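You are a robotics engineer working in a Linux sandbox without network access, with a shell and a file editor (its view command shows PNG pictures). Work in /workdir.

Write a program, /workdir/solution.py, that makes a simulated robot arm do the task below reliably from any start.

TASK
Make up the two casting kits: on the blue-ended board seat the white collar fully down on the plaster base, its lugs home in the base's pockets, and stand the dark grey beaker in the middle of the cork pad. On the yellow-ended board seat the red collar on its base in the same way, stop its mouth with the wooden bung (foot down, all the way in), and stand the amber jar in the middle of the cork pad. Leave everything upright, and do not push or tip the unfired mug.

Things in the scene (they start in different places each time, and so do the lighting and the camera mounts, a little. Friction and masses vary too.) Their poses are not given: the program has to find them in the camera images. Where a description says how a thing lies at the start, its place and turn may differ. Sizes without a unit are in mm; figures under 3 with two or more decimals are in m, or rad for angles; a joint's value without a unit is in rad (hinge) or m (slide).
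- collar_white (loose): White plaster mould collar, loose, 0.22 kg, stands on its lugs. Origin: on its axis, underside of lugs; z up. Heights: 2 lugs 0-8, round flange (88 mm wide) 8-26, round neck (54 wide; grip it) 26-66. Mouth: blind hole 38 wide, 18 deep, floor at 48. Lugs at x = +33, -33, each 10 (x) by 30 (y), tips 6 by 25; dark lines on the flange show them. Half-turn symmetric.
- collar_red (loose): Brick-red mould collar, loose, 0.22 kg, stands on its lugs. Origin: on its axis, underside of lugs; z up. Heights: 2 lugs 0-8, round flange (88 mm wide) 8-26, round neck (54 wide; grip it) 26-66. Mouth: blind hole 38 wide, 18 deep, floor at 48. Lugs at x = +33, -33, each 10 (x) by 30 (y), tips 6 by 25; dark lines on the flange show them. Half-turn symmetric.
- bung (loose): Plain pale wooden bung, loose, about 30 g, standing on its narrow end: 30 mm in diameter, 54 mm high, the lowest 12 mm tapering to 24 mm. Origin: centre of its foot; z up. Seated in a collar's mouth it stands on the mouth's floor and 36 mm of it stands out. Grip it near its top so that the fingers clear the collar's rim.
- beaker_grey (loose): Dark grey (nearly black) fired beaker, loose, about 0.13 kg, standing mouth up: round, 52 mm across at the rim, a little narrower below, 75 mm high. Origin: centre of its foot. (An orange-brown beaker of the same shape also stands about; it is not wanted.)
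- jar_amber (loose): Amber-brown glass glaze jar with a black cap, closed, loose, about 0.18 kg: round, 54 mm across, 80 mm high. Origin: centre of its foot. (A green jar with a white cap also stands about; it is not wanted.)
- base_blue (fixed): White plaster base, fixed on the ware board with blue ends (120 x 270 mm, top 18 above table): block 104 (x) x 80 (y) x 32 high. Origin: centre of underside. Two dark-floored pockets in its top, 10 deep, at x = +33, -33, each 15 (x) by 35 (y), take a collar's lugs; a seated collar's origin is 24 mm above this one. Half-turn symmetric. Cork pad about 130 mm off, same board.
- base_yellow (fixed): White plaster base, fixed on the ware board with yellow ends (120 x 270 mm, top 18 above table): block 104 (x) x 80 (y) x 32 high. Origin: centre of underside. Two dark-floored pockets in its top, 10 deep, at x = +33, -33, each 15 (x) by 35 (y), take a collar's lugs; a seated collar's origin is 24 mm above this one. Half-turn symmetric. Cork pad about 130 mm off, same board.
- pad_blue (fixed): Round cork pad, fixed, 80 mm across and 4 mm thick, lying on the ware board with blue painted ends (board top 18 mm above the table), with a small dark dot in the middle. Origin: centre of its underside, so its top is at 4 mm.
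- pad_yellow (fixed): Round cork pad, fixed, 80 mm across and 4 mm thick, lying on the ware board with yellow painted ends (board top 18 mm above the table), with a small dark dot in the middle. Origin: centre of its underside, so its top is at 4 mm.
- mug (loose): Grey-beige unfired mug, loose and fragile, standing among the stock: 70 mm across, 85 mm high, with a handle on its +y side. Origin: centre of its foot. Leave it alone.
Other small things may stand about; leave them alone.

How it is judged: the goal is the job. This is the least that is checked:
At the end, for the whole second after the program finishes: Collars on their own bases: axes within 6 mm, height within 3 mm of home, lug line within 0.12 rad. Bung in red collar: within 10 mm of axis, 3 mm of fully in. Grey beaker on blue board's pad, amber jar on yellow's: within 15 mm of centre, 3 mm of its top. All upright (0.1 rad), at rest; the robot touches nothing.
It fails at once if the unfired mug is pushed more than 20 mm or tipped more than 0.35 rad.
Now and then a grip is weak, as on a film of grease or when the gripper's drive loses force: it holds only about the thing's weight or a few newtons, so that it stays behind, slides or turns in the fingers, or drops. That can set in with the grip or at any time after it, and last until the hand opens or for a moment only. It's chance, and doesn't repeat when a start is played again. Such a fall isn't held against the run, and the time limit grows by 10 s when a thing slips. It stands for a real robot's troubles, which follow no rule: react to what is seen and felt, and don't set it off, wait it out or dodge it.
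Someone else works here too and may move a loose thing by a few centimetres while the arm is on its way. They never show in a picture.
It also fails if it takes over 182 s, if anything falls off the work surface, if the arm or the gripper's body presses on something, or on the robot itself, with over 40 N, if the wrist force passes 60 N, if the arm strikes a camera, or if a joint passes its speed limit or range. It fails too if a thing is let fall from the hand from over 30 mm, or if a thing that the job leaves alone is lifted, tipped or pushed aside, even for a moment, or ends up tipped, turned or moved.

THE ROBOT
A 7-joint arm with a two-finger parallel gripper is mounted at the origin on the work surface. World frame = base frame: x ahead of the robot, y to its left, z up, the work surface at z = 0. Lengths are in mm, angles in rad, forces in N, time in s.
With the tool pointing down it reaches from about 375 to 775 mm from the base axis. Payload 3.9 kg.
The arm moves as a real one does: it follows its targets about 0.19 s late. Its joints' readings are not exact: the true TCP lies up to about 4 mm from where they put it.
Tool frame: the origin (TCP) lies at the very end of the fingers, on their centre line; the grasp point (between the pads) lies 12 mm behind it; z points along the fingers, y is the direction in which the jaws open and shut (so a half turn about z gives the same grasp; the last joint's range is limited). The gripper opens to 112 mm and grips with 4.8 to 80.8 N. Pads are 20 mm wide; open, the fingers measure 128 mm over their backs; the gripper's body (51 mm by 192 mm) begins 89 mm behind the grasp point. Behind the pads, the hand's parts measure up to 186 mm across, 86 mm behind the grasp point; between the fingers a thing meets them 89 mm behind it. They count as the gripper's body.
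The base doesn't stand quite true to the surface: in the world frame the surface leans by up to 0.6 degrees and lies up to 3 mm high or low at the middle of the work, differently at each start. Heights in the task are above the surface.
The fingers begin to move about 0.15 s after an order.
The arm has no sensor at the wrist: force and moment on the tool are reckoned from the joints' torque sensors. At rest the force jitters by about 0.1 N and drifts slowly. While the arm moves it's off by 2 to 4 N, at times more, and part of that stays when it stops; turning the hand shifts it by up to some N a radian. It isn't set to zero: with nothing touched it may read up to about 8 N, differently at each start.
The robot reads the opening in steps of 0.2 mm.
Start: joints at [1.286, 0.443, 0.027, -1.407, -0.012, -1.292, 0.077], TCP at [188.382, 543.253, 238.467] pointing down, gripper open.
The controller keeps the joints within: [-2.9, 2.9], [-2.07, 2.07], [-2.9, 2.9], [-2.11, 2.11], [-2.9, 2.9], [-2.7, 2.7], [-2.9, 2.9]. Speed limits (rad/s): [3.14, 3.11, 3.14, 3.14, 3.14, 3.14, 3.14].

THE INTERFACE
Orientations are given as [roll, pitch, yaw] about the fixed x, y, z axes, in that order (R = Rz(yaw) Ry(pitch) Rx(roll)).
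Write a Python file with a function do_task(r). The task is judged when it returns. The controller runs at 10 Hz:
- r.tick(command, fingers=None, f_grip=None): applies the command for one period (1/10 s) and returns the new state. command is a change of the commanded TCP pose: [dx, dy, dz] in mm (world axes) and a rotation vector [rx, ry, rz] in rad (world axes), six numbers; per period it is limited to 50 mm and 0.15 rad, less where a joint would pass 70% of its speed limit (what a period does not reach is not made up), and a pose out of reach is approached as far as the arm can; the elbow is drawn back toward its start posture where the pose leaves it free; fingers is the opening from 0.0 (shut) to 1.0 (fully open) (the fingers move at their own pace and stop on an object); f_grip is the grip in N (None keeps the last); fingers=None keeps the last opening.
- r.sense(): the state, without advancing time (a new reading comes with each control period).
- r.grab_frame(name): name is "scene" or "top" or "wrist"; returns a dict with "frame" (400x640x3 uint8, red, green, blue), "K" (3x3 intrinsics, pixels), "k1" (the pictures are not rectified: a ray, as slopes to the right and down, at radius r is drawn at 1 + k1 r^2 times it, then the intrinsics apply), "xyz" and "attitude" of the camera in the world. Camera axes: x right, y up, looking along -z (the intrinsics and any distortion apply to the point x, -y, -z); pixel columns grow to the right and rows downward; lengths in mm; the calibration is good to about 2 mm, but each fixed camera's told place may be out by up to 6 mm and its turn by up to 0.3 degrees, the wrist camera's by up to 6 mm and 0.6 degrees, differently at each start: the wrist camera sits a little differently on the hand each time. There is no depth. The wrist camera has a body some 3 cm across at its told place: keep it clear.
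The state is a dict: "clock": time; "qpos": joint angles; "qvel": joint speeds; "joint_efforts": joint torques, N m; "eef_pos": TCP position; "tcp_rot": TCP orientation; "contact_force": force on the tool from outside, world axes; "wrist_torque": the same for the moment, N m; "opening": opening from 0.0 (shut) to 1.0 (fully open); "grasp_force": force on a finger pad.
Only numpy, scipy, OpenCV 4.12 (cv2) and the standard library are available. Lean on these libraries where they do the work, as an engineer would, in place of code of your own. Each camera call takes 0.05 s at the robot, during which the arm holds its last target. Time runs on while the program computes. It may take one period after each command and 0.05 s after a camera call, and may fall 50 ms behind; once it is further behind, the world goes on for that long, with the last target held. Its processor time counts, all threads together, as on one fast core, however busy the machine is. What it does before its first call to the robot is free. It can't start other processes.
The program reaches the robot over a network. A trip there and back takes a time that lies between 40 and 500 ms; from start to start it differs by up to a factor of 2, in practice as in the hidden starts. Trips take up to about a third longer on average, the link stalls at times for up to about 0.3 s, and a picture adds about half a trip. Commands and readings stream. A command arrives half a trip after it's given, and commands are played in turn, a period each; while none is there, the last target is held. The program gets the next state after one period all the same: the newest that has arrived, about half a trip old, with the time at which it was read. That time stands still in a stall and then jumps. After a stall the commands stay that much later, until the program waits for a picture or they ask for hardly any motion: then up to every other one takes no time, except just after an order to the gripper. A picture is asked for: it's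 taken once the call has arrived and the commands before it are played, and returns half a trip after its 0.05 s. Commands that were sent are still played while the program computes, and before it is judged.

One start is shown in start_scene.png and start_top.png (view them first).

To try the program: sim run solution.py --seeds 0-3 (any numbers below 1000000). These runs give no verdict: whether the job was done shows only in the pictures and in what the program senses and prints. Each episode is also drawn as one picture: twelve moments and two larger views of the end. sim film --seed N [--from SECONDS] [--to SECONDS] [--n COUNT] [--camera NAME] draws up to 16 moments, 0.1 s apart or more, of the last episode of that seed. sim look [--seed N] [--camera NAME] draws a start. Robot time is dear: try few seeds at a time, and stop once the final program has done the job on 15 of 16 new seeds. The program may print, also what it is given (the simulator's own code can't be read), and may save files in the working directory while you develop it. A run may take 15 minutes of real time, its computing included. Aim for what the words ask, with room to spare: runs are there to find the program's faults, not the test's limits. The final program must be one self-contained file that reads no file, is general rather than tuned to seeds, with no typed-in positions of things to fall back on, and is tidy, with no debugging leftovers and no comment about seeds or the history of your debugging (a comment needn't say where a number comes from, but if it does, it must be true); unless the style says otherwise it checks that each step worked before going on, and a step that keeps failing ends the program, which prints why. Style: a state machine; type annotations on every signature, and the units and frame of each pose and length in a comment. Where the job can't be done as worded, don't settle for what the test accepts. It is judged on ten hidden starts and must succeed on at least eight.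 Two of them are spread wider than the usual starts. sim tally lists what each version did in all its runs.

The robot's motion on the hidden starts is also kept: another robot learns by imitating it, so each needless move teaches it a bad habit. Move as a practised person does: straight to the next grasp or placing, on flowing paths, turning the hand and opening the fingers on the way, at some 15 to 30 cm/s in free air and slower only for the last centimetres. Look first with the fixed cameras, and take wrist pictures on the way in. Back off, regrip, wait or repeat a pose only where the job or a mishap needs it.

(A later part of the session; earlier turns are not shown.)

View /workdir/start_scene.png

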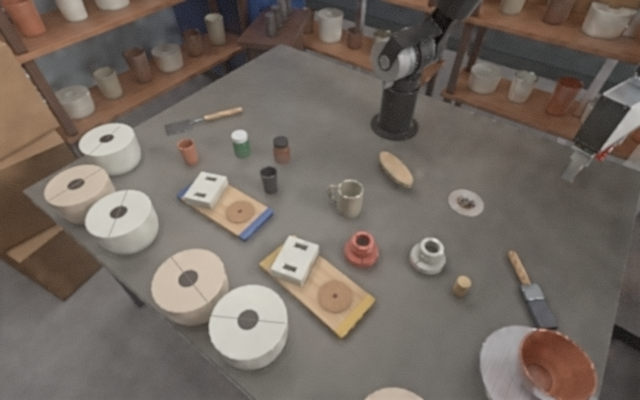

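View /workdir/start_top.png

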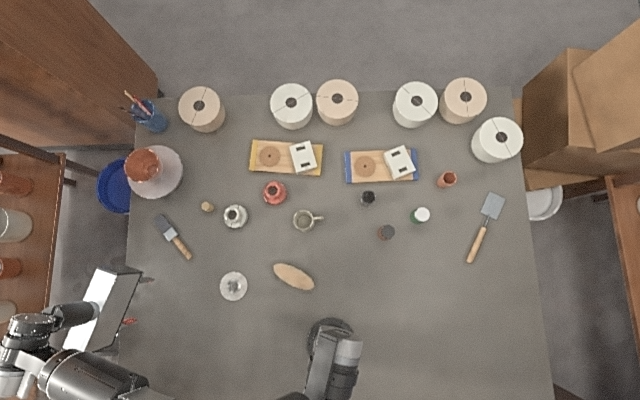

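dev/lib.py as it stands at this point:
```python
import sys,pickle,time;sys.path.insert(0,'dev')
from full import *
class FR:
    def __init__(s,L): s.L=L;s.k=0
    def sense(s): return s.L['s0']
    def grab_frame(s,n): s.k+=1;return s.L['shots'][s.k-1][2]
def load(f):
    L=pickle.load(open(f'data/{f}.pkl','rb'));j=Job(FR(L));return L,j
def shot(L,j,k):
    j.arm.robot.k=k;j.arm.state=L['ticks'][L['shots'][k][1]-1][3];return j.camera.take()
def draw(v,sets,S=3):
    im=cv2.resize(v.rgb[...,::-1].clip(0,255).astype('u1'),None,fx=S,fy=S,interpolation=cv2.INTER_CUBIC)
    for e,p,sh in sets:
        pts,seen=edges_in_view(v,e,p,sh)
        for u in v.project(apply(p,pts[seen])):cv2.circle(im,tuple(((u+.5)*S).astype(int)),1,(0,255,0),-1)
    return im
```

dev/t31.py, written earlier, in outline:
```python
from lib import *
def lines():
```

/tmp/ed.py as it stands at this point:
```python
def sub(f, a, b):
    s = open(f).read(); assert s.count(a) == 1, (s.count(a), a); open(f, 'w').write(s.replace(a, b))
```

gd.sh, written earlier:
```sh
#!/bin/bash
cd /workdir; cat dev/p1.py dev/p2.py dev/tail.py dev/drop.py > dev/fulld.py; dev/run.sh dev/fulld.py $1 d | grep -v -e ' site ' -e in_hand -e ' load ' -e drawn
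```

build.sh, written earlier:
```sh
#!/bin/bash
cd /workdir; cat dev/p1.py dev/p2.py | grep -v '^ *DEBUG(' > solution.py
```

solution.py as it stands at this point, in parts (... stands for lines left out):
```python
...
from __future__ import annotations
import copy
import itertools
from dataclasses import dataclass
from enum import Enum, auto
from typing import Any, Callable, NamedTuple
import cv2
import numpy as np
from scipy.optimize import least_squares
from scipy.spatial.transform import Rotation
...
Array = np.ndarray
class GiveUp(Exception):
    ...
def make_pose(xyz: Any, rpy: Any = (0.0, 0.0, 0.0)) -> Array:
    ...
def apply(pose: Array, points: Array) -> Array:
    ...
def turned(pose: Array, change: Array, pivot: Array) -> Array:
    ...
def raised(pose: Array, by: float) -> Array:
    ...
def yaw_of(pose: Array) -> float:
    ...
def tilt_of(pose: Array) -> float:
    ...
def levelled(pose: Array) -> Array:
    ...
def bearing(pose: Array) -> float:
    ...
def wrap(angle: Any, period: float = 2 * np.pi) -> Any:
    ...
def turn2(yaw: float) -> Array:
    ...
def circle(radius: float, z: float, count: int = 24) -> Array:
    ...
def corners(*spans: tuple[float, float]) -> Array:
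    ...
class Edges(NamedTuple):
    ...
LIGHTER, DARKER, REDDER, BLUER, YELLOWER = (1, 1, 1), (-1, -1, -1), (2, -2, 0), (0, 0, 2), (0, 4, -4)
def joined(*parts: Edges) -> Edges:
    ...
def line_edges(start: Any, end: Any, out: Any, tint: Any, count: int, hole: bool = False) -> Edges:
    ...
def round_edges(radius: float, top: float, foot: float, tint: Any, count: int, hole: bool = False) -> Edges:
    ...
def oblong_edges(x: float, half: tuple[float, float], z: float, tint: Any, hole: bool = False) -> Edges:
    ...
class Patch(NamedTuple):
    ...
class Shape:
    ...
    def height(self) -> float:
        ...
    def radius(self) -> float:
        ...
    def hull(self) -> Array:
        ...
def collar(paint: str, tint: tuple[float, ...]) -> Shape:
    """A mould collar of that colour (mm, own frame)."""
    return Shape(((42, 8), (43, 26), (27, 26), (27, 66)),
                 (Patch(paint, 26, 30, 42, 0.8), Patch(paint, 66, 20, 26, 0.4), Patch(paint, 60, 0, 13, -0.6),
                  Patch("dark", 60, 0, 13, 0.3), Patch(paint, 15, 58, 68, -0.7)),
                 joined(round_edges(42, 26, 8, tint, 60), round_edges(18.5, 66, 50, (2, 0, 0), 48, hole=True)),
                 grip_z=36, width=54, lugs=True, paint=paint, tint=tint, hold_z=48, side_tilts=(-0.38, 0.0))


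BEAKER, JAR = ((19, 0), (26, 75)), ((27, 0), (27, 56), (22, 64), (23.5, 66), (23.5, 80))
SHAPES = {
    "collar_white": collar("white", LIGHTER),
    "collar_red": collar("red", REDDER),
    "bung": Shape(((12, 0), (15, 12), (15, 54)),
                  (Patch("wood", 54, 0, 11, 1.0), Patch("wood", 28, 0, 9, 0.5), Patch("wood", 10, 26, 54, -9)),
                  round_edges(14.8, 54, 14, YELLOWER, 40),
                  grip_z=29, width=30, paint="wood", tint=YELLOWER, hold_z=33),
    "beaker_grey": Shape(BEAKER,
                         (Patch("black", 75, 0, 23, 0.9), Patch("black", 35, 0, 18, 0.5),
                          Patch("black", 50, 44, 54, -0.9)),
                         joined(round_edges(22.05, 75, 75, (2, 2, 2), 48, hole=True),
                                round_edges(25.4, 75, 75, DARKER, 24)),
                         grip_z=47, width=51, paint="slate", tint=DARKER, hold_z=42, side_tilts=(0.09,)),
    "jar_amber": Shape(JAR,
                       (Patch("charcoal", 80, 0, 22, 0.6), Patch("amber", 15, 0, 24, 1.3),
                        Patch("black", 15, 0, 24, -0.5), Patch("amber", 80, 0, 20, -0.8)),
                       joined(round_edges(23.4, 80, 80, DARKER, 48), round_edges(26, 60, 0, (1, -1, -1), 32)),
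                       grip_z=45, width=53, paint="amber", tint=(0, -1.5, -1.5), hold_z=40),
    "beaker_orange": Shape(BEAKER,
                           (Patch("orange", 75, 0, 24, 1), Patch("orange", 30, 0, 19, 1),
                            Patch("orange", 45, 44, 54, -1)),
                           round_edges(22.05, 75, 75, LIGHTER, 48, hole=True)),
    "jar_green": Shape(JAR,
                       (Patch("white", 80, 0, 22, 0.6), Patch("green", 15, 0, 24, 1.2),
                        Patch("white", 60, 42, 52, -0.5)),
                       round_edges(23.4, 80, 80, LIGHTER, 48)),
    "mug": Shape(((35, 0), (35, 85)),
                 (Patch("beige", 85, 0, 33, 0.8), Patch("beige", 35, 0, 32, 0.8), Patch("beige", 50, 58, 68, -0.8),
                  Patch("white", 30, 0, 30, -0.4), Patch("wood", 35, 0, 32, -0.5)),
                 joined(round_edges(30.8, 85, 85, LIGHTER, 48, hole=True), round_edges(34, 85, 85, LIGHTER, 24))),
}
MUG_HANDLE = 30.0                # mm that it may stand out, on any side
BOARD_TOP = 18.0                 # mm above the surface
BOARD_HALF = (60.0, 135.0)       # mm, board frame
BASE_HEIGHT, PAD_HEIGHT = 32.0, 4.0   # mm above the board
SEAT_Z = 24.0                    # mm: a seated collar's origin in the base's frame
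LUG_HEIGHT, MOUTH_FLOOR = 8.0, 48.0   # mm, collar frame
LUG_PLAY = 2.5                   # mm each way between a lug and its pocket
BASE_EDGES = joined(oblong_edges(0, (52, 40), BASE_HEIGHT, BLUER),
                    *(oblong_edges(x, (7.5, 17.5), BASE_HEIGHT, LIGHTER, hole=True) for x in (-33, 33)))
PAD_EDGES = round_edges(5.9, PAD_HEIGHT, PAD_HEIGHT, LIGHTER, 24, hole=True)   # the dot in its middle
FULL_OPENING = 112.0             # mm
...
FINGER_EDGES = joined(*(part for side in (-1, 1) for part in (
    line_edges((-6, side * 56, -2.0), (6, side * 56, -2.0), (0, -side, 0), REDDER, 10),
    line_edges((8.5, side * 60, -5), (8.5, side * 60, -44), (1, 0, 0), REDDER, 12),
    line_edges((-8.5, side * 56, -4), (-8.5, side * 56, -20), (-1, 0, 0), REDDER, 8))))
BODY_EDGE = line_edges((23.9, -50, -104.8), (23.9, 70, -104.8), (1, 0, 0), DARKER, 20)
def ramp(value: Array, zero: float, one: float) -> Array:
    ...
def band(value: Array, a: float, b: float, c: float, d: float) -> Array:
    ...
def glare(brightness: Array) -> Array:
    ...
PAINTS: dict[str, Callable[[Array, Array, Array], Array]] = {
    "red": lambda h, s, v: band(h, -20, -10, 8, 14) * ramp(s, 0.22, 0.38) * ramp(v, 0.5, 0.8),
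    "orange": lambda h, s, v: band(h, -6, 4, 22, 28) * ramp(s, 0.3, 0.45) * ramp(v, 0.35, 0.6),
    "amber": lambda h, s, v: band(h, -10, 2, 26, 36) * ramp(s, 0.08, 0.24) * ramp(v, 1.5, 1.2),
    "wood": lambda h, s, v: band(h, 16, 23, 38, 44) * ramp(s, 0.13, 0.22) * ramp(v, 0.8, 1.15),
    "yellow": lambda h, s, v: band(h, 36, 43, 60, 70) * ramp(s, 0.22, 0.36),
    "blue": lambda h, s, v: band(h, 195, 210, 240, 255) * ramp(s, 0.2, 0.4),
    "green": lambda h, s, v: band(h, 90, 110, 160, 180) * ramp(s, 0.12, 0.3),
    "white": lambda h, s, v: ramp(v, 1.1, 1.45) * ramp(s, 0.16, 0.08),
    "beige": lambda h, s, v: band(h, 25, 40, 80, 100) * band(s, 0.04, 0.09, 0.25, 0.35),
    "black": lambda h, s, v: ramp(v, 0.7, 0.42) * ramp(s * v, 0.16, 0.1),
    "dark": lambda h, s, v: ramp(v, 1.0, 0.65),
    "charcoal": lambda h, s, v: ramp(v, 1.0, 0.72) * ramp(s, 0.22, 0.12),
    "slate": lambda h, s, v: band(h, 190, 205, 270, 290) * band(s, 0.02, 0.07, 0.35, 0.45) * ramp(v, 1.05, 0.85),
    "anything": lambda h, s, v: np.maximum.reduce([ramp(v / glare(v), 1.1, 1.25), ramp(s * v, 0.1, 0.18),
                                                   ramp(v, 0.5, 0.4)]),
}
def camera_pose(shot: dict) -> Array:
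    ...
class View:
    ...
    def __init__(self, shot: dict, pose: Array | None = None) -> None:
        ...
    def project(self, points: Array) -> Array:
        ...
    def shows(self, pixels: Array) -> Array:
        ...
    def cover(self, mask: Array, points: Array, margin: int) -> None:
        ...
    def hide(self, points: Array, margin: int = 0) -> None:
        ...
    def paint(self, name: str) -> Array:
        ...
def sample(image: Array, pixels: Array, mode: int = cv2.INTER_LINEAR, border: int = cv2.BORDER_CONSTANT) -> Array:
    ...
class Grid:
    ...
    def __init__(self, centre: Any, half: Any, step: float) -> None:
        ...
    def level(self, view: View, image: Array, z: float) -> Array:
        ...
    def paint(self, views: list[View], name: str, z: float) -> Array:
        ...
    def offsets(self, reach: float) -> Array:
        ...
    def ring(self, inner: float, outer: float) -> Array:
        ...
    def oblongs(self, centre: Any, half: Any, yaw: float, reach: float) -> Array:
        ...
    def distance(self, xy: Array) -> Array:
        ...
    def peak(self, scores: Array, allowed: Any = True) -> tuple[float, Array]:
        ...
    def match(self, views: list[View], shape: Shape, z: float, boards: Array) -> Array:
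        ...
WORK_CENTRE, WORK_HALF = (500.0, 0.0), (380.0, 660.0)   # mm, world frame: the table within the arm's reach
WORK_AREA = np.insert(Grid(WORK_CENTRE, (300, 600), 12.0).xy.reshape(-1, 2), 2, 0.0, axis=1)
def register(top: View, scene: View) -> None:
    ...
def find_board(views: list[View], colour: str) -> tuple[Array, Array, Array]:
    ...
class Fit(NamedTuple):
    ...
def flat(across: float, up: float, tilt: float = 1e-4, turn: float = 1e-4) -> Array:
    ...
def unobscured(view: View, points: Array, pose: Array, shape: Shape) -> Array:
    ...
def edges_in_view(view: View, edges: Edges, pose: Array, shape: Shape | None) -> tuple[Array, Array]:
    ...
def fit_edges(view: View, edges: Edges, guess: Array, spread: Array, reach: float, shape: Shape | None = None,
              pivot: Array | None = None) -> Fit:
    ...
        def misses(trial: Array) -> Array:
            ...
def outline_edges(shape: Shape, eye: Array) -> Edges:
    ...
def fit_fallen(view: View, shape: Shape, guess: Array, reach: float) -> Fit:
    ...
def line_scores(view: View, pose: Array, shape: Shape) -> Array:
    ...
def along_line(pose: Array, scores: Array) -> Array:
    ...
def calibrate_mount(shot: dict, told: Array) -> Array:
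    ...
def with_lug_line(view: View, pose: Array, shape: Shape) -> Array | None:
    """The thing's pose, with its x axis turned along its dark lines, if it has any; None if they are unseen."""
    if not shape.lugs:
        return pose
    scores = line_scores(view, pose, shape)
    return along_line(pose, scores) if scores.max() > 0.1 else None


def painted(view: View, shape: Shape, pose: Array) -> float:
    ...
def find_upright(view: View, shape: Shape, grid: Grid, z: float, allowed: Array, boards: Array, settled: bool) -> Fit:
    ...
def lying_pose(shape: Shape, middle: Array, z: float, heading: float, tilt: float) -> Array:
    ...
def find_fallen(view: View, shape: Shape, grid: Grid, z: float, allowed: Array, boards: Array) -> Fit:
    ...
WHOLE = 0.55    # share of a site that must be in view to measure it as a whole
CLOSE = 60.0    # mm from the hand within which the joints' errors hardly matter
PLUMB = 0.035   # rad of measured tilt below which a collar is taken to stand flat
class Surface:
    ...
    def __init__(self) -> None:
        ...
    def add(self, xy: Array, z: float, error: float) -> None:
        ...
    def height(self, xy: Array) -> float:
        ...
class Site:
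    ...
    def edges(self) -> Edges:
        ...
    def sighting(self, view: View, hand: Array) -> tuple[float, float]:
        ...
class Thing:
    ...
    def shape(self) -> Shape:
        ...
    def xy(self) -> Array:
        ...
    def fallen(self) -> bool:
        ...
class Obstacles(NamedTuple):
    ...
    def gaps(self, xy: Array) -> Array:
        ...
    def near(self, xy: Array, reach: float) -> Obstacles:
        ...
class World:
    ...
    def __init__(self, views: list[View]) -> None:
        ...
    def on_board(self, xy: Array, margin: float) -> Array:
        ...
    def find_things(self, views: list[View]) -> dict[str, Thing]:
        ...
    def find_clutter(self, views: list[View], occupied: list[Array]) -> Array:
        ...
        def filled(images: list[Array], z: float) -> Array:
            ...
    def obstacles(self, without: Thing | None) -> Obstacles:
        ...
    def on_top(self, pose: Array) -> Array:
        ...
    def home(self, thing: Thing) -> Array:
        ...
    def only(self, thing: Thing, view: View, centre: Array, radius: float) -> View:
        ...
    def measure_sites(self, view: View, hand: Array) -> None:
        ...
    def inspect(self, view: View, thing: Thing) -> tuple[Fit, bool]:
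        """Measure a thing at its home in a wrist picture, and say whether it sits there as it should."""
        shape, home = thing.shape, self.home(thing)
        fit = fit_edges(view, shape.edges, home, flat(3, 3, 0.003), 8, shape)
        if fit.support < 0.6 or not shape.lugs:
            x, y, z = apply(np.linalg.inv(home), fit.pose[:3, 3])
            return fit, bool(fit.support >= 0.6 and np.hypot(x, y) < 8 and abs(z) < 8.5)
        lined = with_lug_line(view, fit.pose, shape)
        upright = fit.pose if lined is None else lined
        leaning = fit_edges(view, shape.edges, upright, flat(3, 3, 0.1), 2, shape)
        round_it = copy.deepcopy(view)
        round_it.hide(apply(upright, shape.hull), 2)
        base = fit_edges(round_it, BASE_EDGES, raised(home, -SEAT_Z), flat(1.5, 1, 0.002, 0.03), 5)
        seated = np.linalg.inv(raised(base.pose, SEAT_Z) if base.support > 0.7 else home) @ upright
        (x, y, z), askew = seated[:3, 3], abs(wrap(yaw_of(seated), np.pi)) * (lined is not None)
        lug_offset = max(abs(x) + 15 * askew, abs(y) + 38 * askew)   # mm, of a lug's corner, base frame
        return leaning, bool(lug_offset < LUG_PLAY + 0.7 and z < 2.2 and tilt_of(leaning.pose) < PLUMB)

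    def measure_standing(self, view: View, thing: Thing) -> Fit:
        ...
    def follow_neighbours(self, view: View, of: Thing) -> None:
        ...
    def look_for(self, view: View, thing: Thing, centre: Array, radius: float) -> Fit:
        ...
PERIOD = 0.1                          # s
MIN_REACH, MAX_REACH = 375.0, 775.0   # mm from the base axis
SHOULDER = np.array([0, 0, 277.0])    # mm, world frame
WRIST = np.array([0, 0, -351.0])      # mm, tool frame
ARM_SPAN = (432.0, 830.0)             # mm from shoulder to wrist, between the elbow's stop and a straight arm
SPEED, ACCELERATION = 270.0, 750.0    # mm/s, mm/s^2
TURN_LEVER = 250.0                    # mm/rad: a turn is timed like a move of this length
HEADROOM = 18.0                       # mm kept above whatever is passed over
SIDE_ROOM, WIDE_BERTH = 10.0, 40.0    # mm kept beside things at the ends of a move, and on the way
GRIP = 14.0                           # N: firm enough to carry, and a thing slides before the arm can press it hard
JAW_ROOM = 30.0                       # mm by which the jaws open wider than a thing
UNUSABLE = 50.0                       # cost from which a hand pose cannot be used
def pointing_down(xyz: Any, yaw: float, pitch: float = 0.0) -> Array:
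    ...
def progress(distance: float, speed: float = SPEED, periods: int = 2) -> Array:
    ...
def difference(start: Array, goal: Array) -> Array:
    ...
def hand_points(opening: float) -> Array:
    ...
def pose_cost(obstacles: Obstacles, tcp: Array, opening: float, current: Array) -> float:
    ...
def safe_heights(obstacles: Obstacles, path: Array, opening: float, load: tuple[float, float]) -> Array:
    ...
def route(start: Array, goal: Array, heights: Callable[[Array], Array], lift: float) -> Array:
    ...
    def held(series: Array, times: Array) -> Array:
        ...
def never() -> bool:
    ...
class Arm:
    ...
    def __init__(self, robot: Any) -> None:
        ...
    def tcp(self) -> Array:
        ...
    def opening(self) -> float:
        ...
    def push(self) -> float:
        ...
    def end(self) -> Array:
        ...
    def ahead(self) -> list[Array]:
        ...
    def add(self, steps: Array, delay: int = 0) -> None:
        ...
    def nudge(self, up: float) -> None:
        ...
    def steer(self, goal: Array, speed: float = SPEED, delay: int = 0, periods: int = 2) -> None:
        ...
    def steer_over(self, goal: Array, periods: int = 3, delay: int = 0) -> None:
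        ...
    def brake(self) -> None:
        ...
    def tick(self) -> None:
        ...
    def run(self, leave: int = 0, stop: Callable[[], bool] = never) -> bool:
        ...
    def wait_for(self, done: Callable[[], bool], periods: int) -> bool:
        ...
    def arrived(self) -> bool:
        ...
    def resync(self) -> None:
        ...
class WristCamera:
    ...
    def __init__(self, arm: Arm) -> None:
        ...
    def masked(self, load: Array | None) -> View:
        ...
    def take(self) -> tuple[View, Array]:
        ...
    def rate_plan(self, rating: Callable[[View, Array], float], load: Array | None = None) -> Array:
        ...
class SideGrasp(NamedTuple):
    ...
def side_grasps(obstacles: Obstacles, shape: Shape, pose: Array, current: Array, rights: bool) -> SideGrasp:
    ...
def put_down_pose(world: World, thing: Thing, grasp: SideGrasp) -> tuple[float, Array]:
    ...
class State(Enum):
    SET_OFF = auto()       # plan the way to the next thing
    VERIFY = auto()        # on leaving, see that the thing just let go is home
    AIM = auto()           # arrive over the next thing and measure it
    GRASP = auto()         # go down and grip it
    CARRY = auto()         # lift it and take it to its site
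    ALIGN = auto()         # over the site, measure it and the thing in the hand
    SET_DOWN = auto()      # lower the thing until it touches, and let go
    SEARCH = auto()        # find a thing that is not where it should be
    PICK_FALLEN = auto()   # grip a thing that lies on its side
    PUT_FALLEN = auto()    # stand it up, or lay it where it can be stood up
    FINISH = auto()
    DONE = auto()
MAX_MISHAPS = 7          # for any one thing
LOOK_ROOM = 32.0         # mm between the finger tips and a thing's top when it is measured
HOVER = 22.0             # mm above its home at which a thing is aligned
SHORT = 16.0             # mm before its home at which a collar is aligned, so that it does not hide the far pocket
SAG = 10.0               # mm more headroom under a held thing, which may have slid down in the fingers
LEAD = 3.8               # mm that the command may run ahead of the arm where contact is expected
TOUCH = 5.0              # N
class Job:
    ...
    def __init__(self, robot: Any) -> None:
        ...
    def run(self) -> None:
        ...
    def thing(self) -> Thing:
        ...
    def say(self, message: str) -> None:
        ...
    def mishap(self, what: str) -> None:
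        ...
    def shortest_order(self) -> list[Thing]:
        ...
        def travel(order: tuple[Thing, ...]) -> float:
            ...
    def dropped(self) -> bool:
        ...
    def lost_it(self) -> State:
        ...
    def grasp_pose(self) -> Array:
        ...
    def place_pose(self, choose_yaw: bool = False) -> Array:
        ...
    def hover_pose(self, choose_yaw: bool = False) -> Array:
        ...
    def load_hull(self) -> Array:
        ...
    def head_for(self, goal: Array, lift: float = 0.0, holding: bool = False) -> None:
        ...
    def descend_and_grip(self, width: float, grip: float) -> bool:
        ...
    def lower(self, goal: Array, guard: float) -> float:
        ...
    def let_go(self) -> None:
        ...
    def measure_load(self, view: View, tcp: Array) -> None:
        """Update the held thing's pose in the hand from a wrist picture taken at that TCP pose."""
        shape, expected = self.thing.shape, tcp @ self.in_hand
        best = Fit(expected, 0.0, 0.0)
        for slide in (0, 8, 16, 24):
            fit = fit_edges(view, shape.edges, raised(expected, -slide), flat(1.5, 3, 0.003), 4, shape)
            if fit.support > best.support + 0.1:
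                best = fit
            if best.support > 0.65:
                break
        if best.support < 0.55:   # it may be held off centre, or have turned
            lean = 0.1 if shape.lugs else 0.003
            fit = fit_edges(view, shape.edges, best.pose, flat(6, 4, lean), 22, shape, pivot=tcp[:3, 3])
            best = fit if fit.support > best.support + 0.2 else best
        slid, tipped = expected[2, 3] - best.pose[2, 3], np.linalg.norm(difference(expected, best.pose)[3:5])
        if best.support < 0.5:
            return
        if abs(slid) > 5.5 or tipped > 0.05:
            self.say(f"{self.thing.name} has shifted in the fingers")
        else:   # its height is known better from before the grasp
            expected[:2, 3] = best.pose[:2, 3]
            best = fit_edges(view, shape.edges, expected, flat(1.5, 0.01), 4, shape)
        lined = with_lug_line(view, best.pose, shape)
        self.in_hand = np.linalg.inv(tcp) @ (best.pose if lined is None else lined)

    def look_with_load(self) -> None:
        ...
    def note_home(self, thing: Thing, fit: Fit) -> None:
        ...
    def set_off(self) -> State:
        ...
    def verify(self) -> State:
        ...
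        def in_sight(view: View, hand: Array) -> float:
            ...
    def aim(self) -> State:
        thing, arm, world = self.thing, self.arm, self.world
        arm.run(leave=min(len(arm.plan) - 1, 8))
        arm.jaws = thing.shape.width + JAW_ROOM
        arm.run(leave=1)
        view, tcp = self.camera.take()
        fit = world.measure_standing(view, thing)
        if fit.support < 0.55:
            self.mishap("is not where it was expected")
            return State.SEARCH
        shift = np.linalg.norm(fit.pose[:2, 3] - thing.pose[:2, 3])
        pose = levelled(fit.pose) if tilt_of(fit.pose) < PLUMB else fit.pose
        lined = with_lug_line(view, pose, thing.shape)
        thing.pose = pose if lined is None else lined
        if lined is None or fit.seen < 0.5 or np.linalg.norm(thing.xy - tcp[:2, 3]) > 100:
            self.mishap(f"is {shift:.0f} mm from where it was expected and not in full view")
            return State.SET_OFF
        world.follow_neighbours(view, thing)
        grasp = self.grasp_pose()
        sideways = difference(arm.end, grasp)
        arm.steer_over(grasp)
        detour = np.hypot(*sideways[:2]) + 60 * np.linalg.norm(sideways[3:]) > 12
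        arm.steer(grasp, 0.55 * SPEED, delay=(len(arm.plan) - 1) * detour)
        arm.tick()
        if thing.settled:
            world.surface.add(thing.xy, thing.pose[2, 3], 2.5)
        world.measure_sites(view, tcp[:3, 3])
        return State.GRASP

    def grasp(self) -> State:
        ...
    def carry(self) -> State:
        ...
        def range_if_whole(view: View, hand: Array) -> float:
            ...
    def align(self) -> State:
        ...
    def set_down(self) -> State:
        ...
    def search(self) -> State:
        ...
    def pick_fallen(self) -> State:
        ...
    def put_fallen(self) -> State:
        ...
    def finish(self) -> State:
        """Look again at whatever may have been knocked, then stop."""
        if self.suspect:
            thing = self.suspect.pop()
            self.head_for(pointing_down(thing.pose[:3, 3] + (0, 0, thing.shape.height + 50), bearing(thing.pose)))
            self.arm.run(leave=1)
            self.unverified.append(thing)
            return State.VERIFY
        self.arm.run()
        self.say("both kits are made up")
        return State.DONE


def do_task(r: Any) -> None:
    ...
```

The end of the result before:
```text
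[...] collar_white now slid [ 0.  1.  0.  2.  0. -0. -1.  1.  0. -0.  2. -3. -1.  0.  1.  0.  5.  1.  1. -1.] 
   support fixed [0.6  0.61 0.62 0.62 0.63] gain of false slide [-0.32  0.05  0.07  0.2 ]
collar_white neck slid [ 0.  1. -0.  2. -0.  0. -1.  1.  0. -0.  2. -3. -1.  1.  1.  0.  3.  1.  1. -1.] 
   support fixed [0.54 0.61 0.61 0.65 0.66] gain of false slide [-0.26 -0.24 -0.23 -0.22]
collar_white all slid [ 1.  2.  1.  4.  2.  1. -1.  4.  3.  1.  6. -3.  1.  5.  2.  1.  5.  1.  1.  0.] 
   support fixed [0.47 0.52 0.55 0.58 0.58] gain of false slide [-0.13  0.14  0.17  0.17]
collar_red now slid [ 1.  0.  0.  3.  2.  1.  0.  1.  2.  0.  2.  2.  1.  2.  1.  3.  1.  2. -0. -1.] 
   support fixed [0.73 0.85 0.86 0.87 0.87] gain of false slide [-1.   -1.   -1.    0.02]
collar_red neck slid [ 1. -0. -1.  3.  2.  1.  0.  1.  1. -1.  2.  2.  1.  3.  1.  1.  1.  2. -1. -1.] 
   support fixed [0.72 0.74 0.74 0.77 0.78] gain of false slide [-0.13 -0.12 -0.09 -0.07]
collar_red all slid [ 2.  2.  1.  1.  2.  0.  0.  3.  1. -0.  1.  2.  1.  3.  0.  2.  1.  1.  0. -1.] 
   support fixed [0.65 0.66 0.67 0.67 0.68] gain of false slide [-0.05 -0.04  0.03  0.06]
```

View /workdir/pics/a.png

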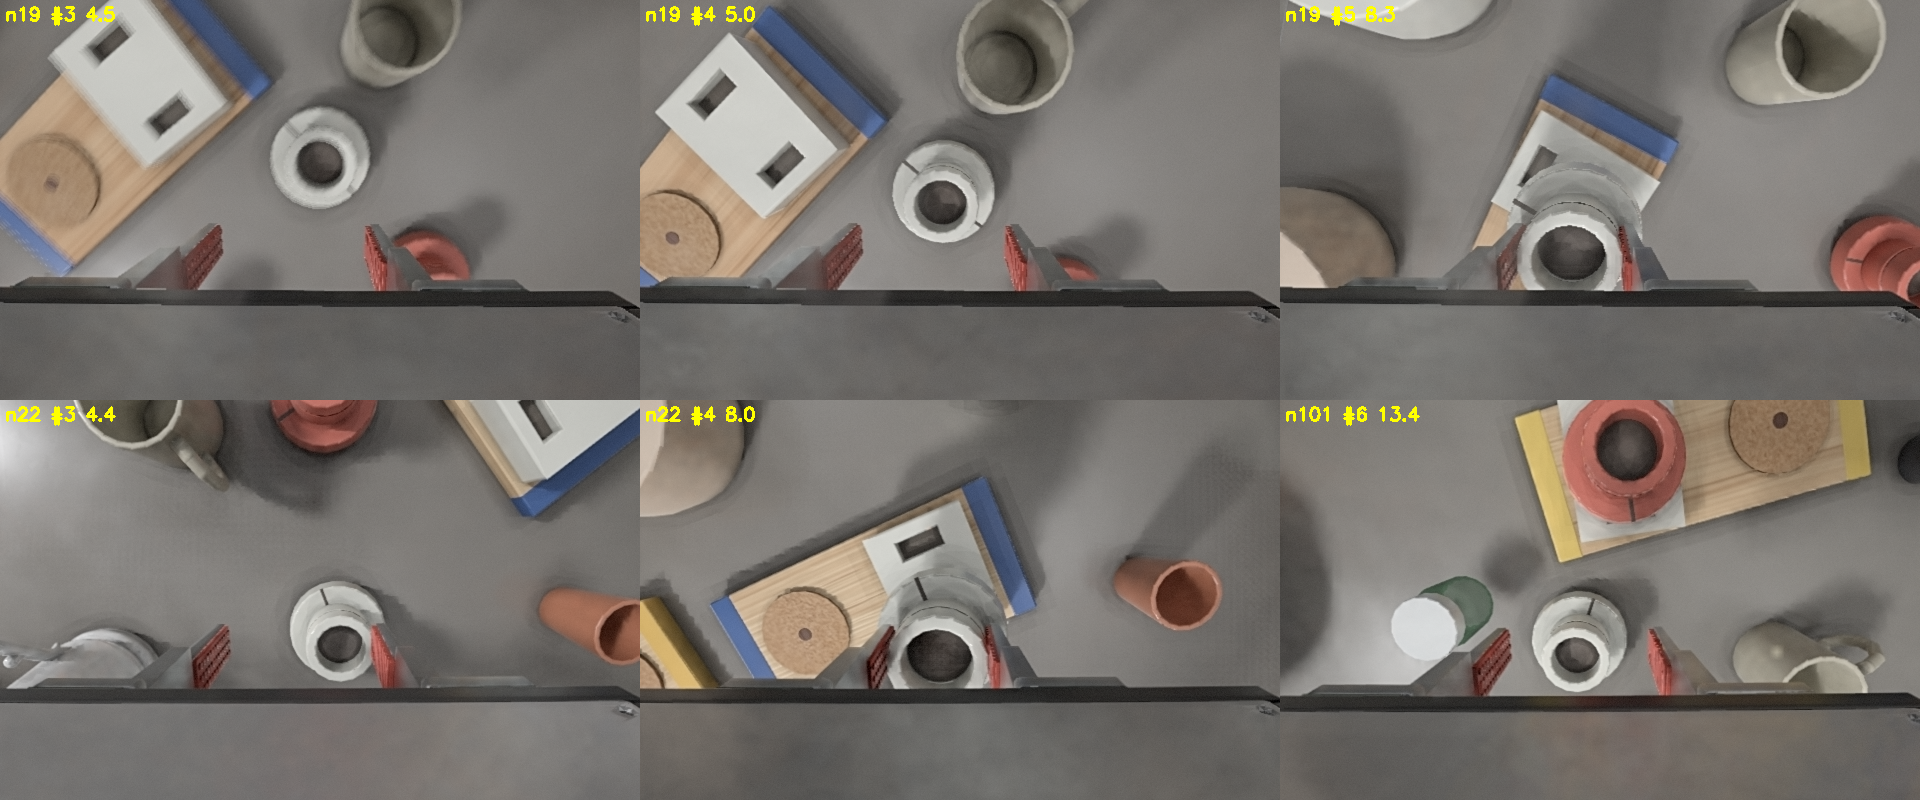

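```bash
cd /workdir && cat > dev/t36.py <<'EOF'
from lib import *
from t31 import model
C=pickle.load(open('data/seat2.pkl','rb'))
for name in('collar_white','collar_red'):
  for k in('now','neck'):
    R=[]
    for c in C:
      if c['name']!=name:continue
      sh=SHAPES[name];e=model(name,k)
      a=fit_edges(c['aim'][0],e,c['p0'],flat(4,2,.003),9,sh);at=fit_edges(c['aim'][0],e,a.pose,flat(3,4,.15),2,sh)
      g=c['touch']@c['H'];v=fit_edges(c['ver'][0],e,g,flat(3,3,.003),8,sh);vt=fit_edges(c['ver'][0],e,v.pose,flat(3,3,.1),2,sh)
      R.append((a.support,a.pose[2,3]-c['p0'][2,3],tilt_of(at.pose),v.support,v.pose[2,3]-g[2,3],tilt_of(vt.pose)))
    R=np.array(R);print(name,k,'aim sup',np.sort(R[:,0])[:4],'dz %.1f %.1f'%(R[:,1].mean(),R[:,1].std()),'tilt',np.sort(R[:,2]*100)[-4:],'| ver sup',np.sort(R[:,3])[:4],'dz %.1f %.1f'%(R[:,4].mean(),R[:,4].std()),'\n   tilt',(R[:,5]*100).round(1))
EOF
python3 dev/t36.py
```

```text
collar_white now aim sup [0.82 0.88 0.89 0.92] dz -0.0 0.3 tilt [2.36 2.6  2.62 4.95] | ver sup [0.73 0.79 0.79 0.81] dz -1.3 2.3 
   tilt [1.3 1.8 1.2 3.7 7.2 0.4 5.9 7.2 1.6 1.3 1.1 1.3 0.6 1.5 1.7 1.4 1.3 1.4 1.5 1.4]
collar_white neck aim sup [0.83 0.84 0.85 0.86] dz 0.5 0.6 tilt [2.87 2.88 2.94 4.21] | ver sup [0.7  0.73 0.74 0.74] dz -0.2 2.0 
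   tilt [1.6 1.8 1.5 3.7 7.2 0.6 6.3 7.1 2.1 1.6 1.8 1.3 0.3 1.6 2.2 1.8 1.8 1.7 2.2 1.5]
collar_red now aim sup [0.92 0.93 0.95 0.95] dz -0.2 0.8 tilt [1.89 2.26 2.66 2.69] | ver sup [0.92 0.93 0.96 0.96] dz -1.4 1.1 
   tilt [1.5 0.4 5.7 0.3 1.2 0.6 1.4 0.2 0.4 1.5 0.1 1.  0.9 0.4 0.4 1.1 0.3 0.5 1.7 0.5]
collar_red neck aim sup [0.8  0.84 0.86 0.87] dz -0.1 0.9 tilt [1.76 2.13 2.15 2.24] | ver sup [0.72 0.74 0.75 0.75] dz -0.1 1.0 
   tilt [1.1 0.2 5.7 1.  1.2 1.  0.2 0.8 0.7 1.1 0.6 1.  0.5 0.9 0.7 1.7 0.5 0.9 2.  0.9]
```

```bash
cd /workdir && cat > /tmp/e12.py <<'EOF'
import sys,re; sys.path.insert(0,'/tmp')
from ed import sub
p1,p2='dev/p1.py','dev/p2.py'
sub(p1,'''                 joined(round_edges(42, 26, 8, tint, 60), round_edges(18.5, 66, 50, (2, 0, 0), 48, hole=True)),
''','''                 joined(round_edges(42, 26, 8, tint, 60), round_edges(26.3, 66, 66, (4, 0, 0), 36),
                        round_edges(18.5, 66, 50, (2, 0, 0), 48, hole=True),
                        round_edges(18.7, 66, 66, (2, 0, 0), 36, hole=True)),
''')
sub(p2,"z < 2.2 and","z < 2.8 and")
sub(p2,"if scores.max() > 0.1 else None","if scores.max() > 0.06 else None")
sub(p2,"        arm.run(leave=1)\n        view, tcp = self.camera.take()\n        fit = world.measure_standing","        arm.run(leave=0 if thing.shape.lugs else 1)   # speed would blur a collar's dark lines\n        view, tcp = self.camera.take()\n        fit = world.measure_standing")
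sub(p2,'''            if fit.support > best.support + 0.1:
                best = fit''','''            if fit.support > best.support + 0.15:
                best = fit''')
EOF
python3 /tmp/e12.py; dev/build.sh; python3 -m pyflakes solution.py; cat dev/p1.py dev/p2.py dev/tail.py > dev/full.py; sed -i 's/for k in(.now.,.neck.)/for k in("now",)/' dev/t36.py; python3 dev/t36.py; dev/gd.sh 34-37 | grep -v -e neighbour -e ' grasp '
```

```text
collar_white now aim sup [0.83 0.84 0.84 0.86] dz 0.5 0.6 tilt [2.87 2.92 2.95 3.64] | ver sup [0.68 0.71 0.71 0.72] dz -0.2 2.0 
   tilt [1.6 1.8 1.5 3.7 7.2 0.6 6.3 7.  2.  1.6 1.7 1.4 0.4 1.6 2.1 1.9 1.7 1.7 2.  1.4]
collar_red now aim sup [0.83 0.84 0.87 0.87] dz -0.1 0.9 tilt [1.66 2.04 2.06 2.33] | ver sup [0.72 0.73 0.74 0.75] dz -0.2 1.0 
   tilt [1.  0.4 5.7 0.8 1.3 1.  0.2 0.8 0.6 1.  0.6 1.1 0.4 1.  0.7 1.6 0.4 1.1 1.8 0.9]
seed 34: ran (97.25 s, 1.89 s of it while the program computed)
  peaks (forces smoothed over 0.04 s; joint_speed as a share of its limit): {'wrist_N': 42.28, 'joint_speed': 0.3}
  printed:
             aim jar_amber [616. 284.   0.] [620.93 290.23  -1.5 ] [0.78 0.92] 0.001
      6.4 s  jar_amber hides its place
             touch -0.405 [625.22 -35.95  65.58] [-3.94  2.45  9.65] 0.424 17
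             verify [-0.22  0.08 -1.38] 0.0 [0.79 1.  ]
     10.4 s  jar_amber is home
             aim collar_red [ 472. -496.    0.] [ 473.07 -500.17   -3.51] [0.93 0.83] 0.004
             touch -0.739 [ 632.92 -166.44   75.61] [-6.1   2.96 10.01] -1.035 28
             verify [-0.05 -0.34  0.95] 0.016 [0.92 0.76] 0.963 0.005 [0.16 0.96]
     20.3 s  collar_red is home
             aim bung [ 380. -268.    0.] [ 380.32 -270.89   -3.13] [0.93 1.  ] 0.0
       (forced drop of bung )
     24.7 s  bung slipped out of the fingers
             verify [ 3.45 -2.11  0.16] 0.0 [0.88 0.  ]
             look_for [(1.0, 0.42), (0.73, 0.93)]
     25.8 s  bung is found lying at [ 486. -267.]
             refit [ 498.56 -288.2     6.41] [-0.48  0.88  0.04] [1.   0.85]
             side False 1.985 2.272 [ 485.64 -264.52   -4.12] 78 [-0.48  0.88  0.04]
             touch -5.218 [ 551.02 -358.58   -1.9 ] [-5.68  4.75 14.8 ] 1.551 36
     37.5 s  bung had to be moved to a free spot
             refit [ 536.05 -382.06   10.88] [0.56 0.83 0.02] [1.   0.89]
             side True 1.387 0.89 [ 549.71 -361.6     7.16] 54 [0.56 0.83 0.02]
             touch 0.689 [ 514.31 -355.84   21.97] [-1.26  2.89  9.48] 1.927 30
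     52.0 s  bung had to be stood up
             aim bung [ 515.   -360.     -3.02] [ 516.13 -362.01   -8.39] [1.  0.9] 0.0
             touch -4.809 [ 633.6  -165.63  112.54] [-5.34  3.79 10.35] 3.872 25
             verify [ 0.09  0.92 -9.93] 0.0 [1.  0.4]
     60.7 s  bung is not home
             verify [ 0.68  0.07 -2.33] 0.0 [0.68 0.78]
     61.9 s  bung is home
             aim beaker_grey [ 451.17 -291.65    0.  ] [ 450.02 -292.51   -4.14] [0.79 0.86] 0.0
             touch -0.336 [497.11 172.98  67.55] [-3.82  3.35 13.09] 0.141 17
             verify [-0.36 -0.3   0.42] 0.0 [1.   0.89]
     69.6 s  beaker_grey is home
             aim collar_white [ 488.52 -148.38    0.  ] [ 491.53 -146.06   -2.48] [0.93 0.9 ] 0.017
       (forced drop of collar_white )
             touch 35.532 [482.44 301.15 112.86] [-3.88 -0.06 16.06] 16.058 3
     75.6 s  collar_white slipped out of the fingers
             verify [ 7.97 -2.92  5.85] 0.0 [1.   0.24]
             look_for [(0.94, 0.81), (0.85, 0.3), (0.94, 0.83), (0.94, 0.81), (1.0, 0.47)]
     76.8 s  collar_white is found standing at [468. 294.]
             aim collar_white [472.   294.48  41.78] [469.42 297.47  41.99] [0.93 0.7 ] 0.116
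             touch 1.03 [498.92 304.1   78.59] [-3.94  3.08 13.11] 1.602 24
             verify [ 0.96 -2.53  1.64] 0.075 [0.91 0.77] 5.359 0.045 [0.15 0.92]
     84.4 s  collar_white is not home
             aim collar_white [499.03 301.1   41.62] [499.22 301.16  42.64] [0.94 0.81] 0.044
             touch 1.005 [497.84 304.49  78.47] [-3.64  2.58  7.71] 0.904 23
             verify [ 0.5  -0.06  0.42] 0.013 [0.91 0.8 ] 0.693 0.011 [0.15 1.  ]
     90.0 s  collar_white is home
             verify [ 0.09 -0.46  1.05] 0.021 [1.   0.69] 1.271 0.007 [0.3 1. ]
     92.3 s  collar_red is home
             verify [-0.39 -0.75  0.24] 0.0 [0.9  0.86]
     94.2 s  beaker_grey is home
             verify [-0.04  0.16  0.39] 0.0 [0.78 0.97]
     95.6 s  jar_amber is home
     95.9 s  both kits are made up
seed 35: ran (56.18 s, 1.87 s of it while the program computed)
  peaks (forces smoothed over 0.04 s; joint_speed as a share of its limit): {'wrist_N': 43.65, 'joint_speed': 0.31}; upsets: ['collar_white was moved 22 mm at 7.2 s']
  printed:
             aim beaker_grey [564. 428.   0.] [563.28 430.91   2.65] [0.99 0.93] 0.0
             touch -0.152 [ 650.95 -278.95   69.04] [-2.41  2.28  7.34] -0.316 17
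             verify [0.31 0.21 0.27] 0.0 [1.   0.92]
     10.1 s  beaker_grey is home
             aim collar_white [ 532. -464.    0.] [ 537.45 -482.77   -1.07] [0.86 0.95] 0.015
       (forced drop of collar_white )
     14.4 s  collar_white slipped out of the fingers
             verify [ 4.46  1.59 -2.62] 0.0 [0.91 0.18]
             look_for [(0.91, 0.96), (1.0, 0.36), (1.0, 0.5), (0.91, 0.95), (1.0, 0.54)]
     16.0 s  collar_white is found standing at [ 567. -320.]
             aim collar_white [ 575.57 -316.18   10.2 ] [ 572.34 -317.48    5.39] [0.89 0.79] 0.242
             touch -2.806 [ 640.29 -144.82   77.08] [-2.32 -0.1   7.19] -3.252 28
             verify [ 2.32 -1.03 -1.  ] 0.018 [0.92 0.84] 2.6 0.014 [0.17 1.  ]
     25.7 s  collar_white is home
             aim collar_red [ 452. -140.    0.] [ 451.   -139.32   -0.08] [0.92 0.95] 0.002
             touch 0.733 [688.15 181.07  81.61] [-1.2   0.34  5.07] -2.342 24
             verify [-0.48 -0.   -1.18] 0.007 [0.91 0.84] 0.588 0.004 [0.1 1. ]
     33.4 s  collar_red is home
             aim jar_amber [472. 380.   0.] [469.59 384.8    2.39] [0.69 0.89] 0.007
       (forced drop of jar_amber )
             touch 33.978 [707.07  50.38 103.4 ] [-9.05  0.34 26.76] -1.318 4
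     39.1 s  jar_amber slipped out of the fingers
             verify [ 2.46  0.53 10.27] 0.0 [0.74 0.75]
             look_for [(0.46, 0.35), (0.0, 0.0), (0.36, 0.45), (0.49, 0.23), (0.84, 0.51)]
             verify [0. 0. 0.] 0.0 [0. 0.]
             look_for [(0.4, 0.34), (0.0, 0.0), (0.39, 0.42), (0.38, 0.33), (0.0, 0.0)]
             verify [2.29 3.95 0.11] 0.0 [0.19 1.  ]
     44.6 s  jar_amber is home
             aim bung [448.  32.   0.] [447.51  34.79   0.21] [1. 1.] 0.0
             touch 0.112 [687.97 181.37 122.11] [-3.83  1.2  10.91] 0.022 19
             verify [0.35 0.75 1.32] 0.0 [1. 1.]
     51.6 s  bung is home
             verify [-0.77 -0.13 -0.91] 0.012 [0.96 0.69] 0.947 0.005 [0.16 0.96]
     52.3 s  collar_red is home
             verify [0.3  0.75 0.64] 0.0 [0.9  0.92]
     54.6 s  beaker_grey is home
     54.8 s  both kits are made up
seed 36: ran (62.34 s, 1.17 s of it while the program computed)
  peaks (forces smoothed over 0.04 s; joint_speed as a share of its limit): {'wrist_N': 23.21, 'joint_speed': 0.31}
  printed:
             aim collar_white [536. 388.   0.] [537.77 392.32   1.17] [0.94 0.94] 0.014
             touch 0.615 [558.89 149.3   80.56] [-4.05  0.96  3.91] -1.726 27
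             verify [-0.12  1.    0.03] 0.012 [0.94 0.86] 1.467 0.005 [0.26 1.  ]
     10.0 s  collar_white is home
             aim beaker_grey [372. 240.   0.] [369.76 241.16  -0.23] [0.72 0.77] 0.0
             touch -1.26 [561.51  17.69  70.24] [-5.3   0.5   6.99] -1.609 19
             verify [ 0.62 -0.13  1.08] 0.0 [1.   0.92]
     17.4 s  beaker_grey is home
             aim jar_amber [ 392. -272.    0.] [ 396.26 -272.66    2.9 ] [0.68 0.96] 0.005
             touch 0.757 [ 552.63 -285.96   70.77] [-3.6   3.04  5.57] -2.258 17
             verify [-0.48  0.55 -0.07] 0.0 [0.79 0.97]
     24.2 s  jar_amber is home
             aim collar_red [ 432. -424.    0.] [ 437.35 -424.59    2.06] [0.93 0.86] 0.001
       (forced drop of collar_red )
     29.0 s  collar_red slipped out of the fingers
             verify [-2.76 -4.01 -0.42] 0.0 [0.96 0.06]
             look_for [(0.63, 0.96), (0.75, 0.39), (0.0, 0.0), (0.0, 0.0), (0.0, 0.0)]
     30.3 s  collar_red is found standing at [ 367. -254.]
             aim collar_red [ 366.65 -253.68    2.63] [ 365.5  -253.97    1.56] [0.93 0.91] 0.004
             touch -0.637 [ 535.33 -158.75   80.56] [-4.69  1.18  5.57] -2.547 27
             verify [-0.34  0.51 -0.35] 0.001 [0.9  0.78] 0.549 0.005 [0.1 1. ]
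     38.8 s  collar_red is home
             aim bung [465.69 276.04   0.  ] [466.32 275.26  -0.04] [1. 1.] 0.0
       (forced drop of bung )
     43.7 s  bung slipped out of the fingers
             verify [0. 0. 0.] 0.0 [0. 0.]
             look_for [(0.97, 0.97), (1.0, 0.47)]
             verify [-0.62 -1.34  0.96] 0.0 [0.6 0. ]
             look_for [(1.0, 1.0), (0.64, 0.4)]
     46.3 s  bung is found standing at [474. 221.]
             aim bung [473.94 221.14  -4.38] [474.36 217.72  -2.88] [1. 1.] 0.0
             touch -3.851 [ 535.24 -158.46  117.91] [-5.1   1.35  6.94] -0.162 23
             verify [ 1.51 -0.17 -0.19] 0.0 [1.   0.97]
     56.1 s  bung is home
             verify [-0.7   0.89 -1.06] 0.007 [0.93 0.84] 1.156 0.008 [0.16 1.  ]
     57.8 s  collar_white is home
             verify [0.79 0.37 0.95] 0.0 [0.85 0.93]
     58.9 s  beaker_grey is home
             verify [ 1.31  0.56 -0.1 ] 0.0 [0.72 0.93]
     60.6 s  jar_amber is home
     60.9 s  both kits are made up
seed 37: ran (95.77 s, 3.01 s of it while the program computed)
  peaks (forces smoothed over 0.04 s; joint_speed as a share of its limit): {'wrist_N': 30.34, 'joint_speed': 0.39}
  printed:
             aim collar_red [444. 324.   0.] [439.82 328.37  -3.23] [0.95 0.89] 0.006
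       (forced drop of collar_red )
      5.5 s  collar_red slipped out of the fingers
             verify [-0.42 -0.59  0.14] 0.0 [0.16 0.  ]
             look_for [(0.98, 0.94), (1.0, 0.29), (0.0, 0.0), (0.0, 0.0), (0.0, 0.0)]
      6.9 s  collar_red is found standing at [437. 325.]
             aim collar_red [437.14 324.34  -2.83] [437.04 324.31  -4.26] [0.93 0.91] 0.019
     11.1 s  collar_red slipped out of the fingers
             aim collar_red [437.04 324.31  -4.26] [434.73 321.04  -4.79] [0.72 0.86] 0.025
             touch -0.044 [675.29  15.69  77.93] [0.27 4.88 2.19] -3.644 26
             verify [ 0.8   0.52 -0.63] 0.003 [0.93 0.78] 0.851 0.019 [0.18 0.97]
     19.3 s  collar_red is home
             aim collar_white [500. -16.   0.] [498.03 -19.98  -0.72] [0.9  0.91] 0.03
     22.6 s  collar_white slipped out of the fingers
             aim collar_white [498.03 -19.98  -0.72] [493.72 -21.82  -1.  ] [0.77 0.86] 0.03
             touch 0.941 [ 620.19 -190.11   80.62] [-0.63  5.22  5.03] -4.515 26
             verify [ 0.2  -0.14 -2.38] 0.012 [0.92 0.73] 0.609 0.017 [0.18 1.  ]
     30.3 s  collar_white is home
             aim jar_amber [ 368. -244.    0.] [ 370.99 -246.05   -0.07] [0.64 0.84] 0.004
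       (forced drop of jar_amber )
     35.7 s  jar_amber slipped out of the fingers
             verify [-5.23  1.96  0.73] 0.0 [0.75 0.3 ]
             look_for [(0.82, 0.27), (0.0, 0.0), (0.75, 0.18), (0.81, 0.18), (0.0, 0.0)]
             verify [0. 0. 0.] 0.0 [0. 0.]
             look_for [(0.84, 0.19), (1.0, 0.92), (0.0, 0.0), (0.0, 0.0), (0.0, 0.0)]
             verify [-9.96 -1.25 -1.47] 0.0 [0.28 0.23]
             look_for [(0.39, 0.29), (1.0, 0.87), (0.36, 0.38), (0.36, 0.38), (0.63, 0.22)]
     41.3 s  jar_amber is found lying at [335. 323.]
             refit [359.6  353.09  18.75] [-0.63 -0.77 -0.03] [1.  0.9]
             side False 0.056 2.463 [334.22 322.2    5.67] 77 [-0.63 -0.77 -0.03]
             touch -7.163 [340.33 305.27   5.91] [-4.01 -2.19 11.71] -4.534 29
     52.1 s  jar_amber had to be moved to a free spot
             refit [314.85 335.93  17.07] [ 0.67 -0.74  0.  ] [1.   0.87]
             side True 1.359 0.628 [335.89 312.47   8.59] 77 [ 0.67 -0.74  0.  ]
             touch -0.604 [337.51 297.69  27.8 ] [-1.39  3.82  4.87] -3.196 31
     67.8 s  jar_amber had to be stood up
             aim jar_amber [340.  305.   -2.5] [345.88 311.89  -3.37] [0.8  0.91] 0.002
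             touch -0.207 [685.24 145.51  65.61] [-1.95  5.55  9.43] -4.898 16
             verify [-0.06  0.26 -1.44] 0.0 [0.79 0.95]
     76.3 s  jar_amber is home
             aim beaker_grey [554.07 292.28   0.  ] [554.17 291.33  -3.51] [0.88 0.81] 0.001
     82.4 s  beaker_grey has shifted in the fingers
             touch -4.371 [ 628.09 -323.22   71.67] [0.06 5.57 5.89] -3.537 19
             verify [ 0.96 -0.82  0.45] 0.0 [1.   0.89]
     85.0 s  beaker_grey is home
             aim bung [ 468. -512.    0.] [ 467.34 -520.18    1.85] [0.72 1.  ] 0.0
             touch -2.24 [675.97  15.93 115.31] [1.63 4.51 5.14] -1.674 19
             verify [ 1.94 -0.51  1.35] 0.0 [1. 1.]
     93.1 s  bung is home
             verify [ 0.72  0.7  -1.47] 0.008 [0.94 0.67] 1.016 0.011 [0.17 0.97]
     94.0 s  collar_red is home
     94.4 s  both kits are made up
4 run
```

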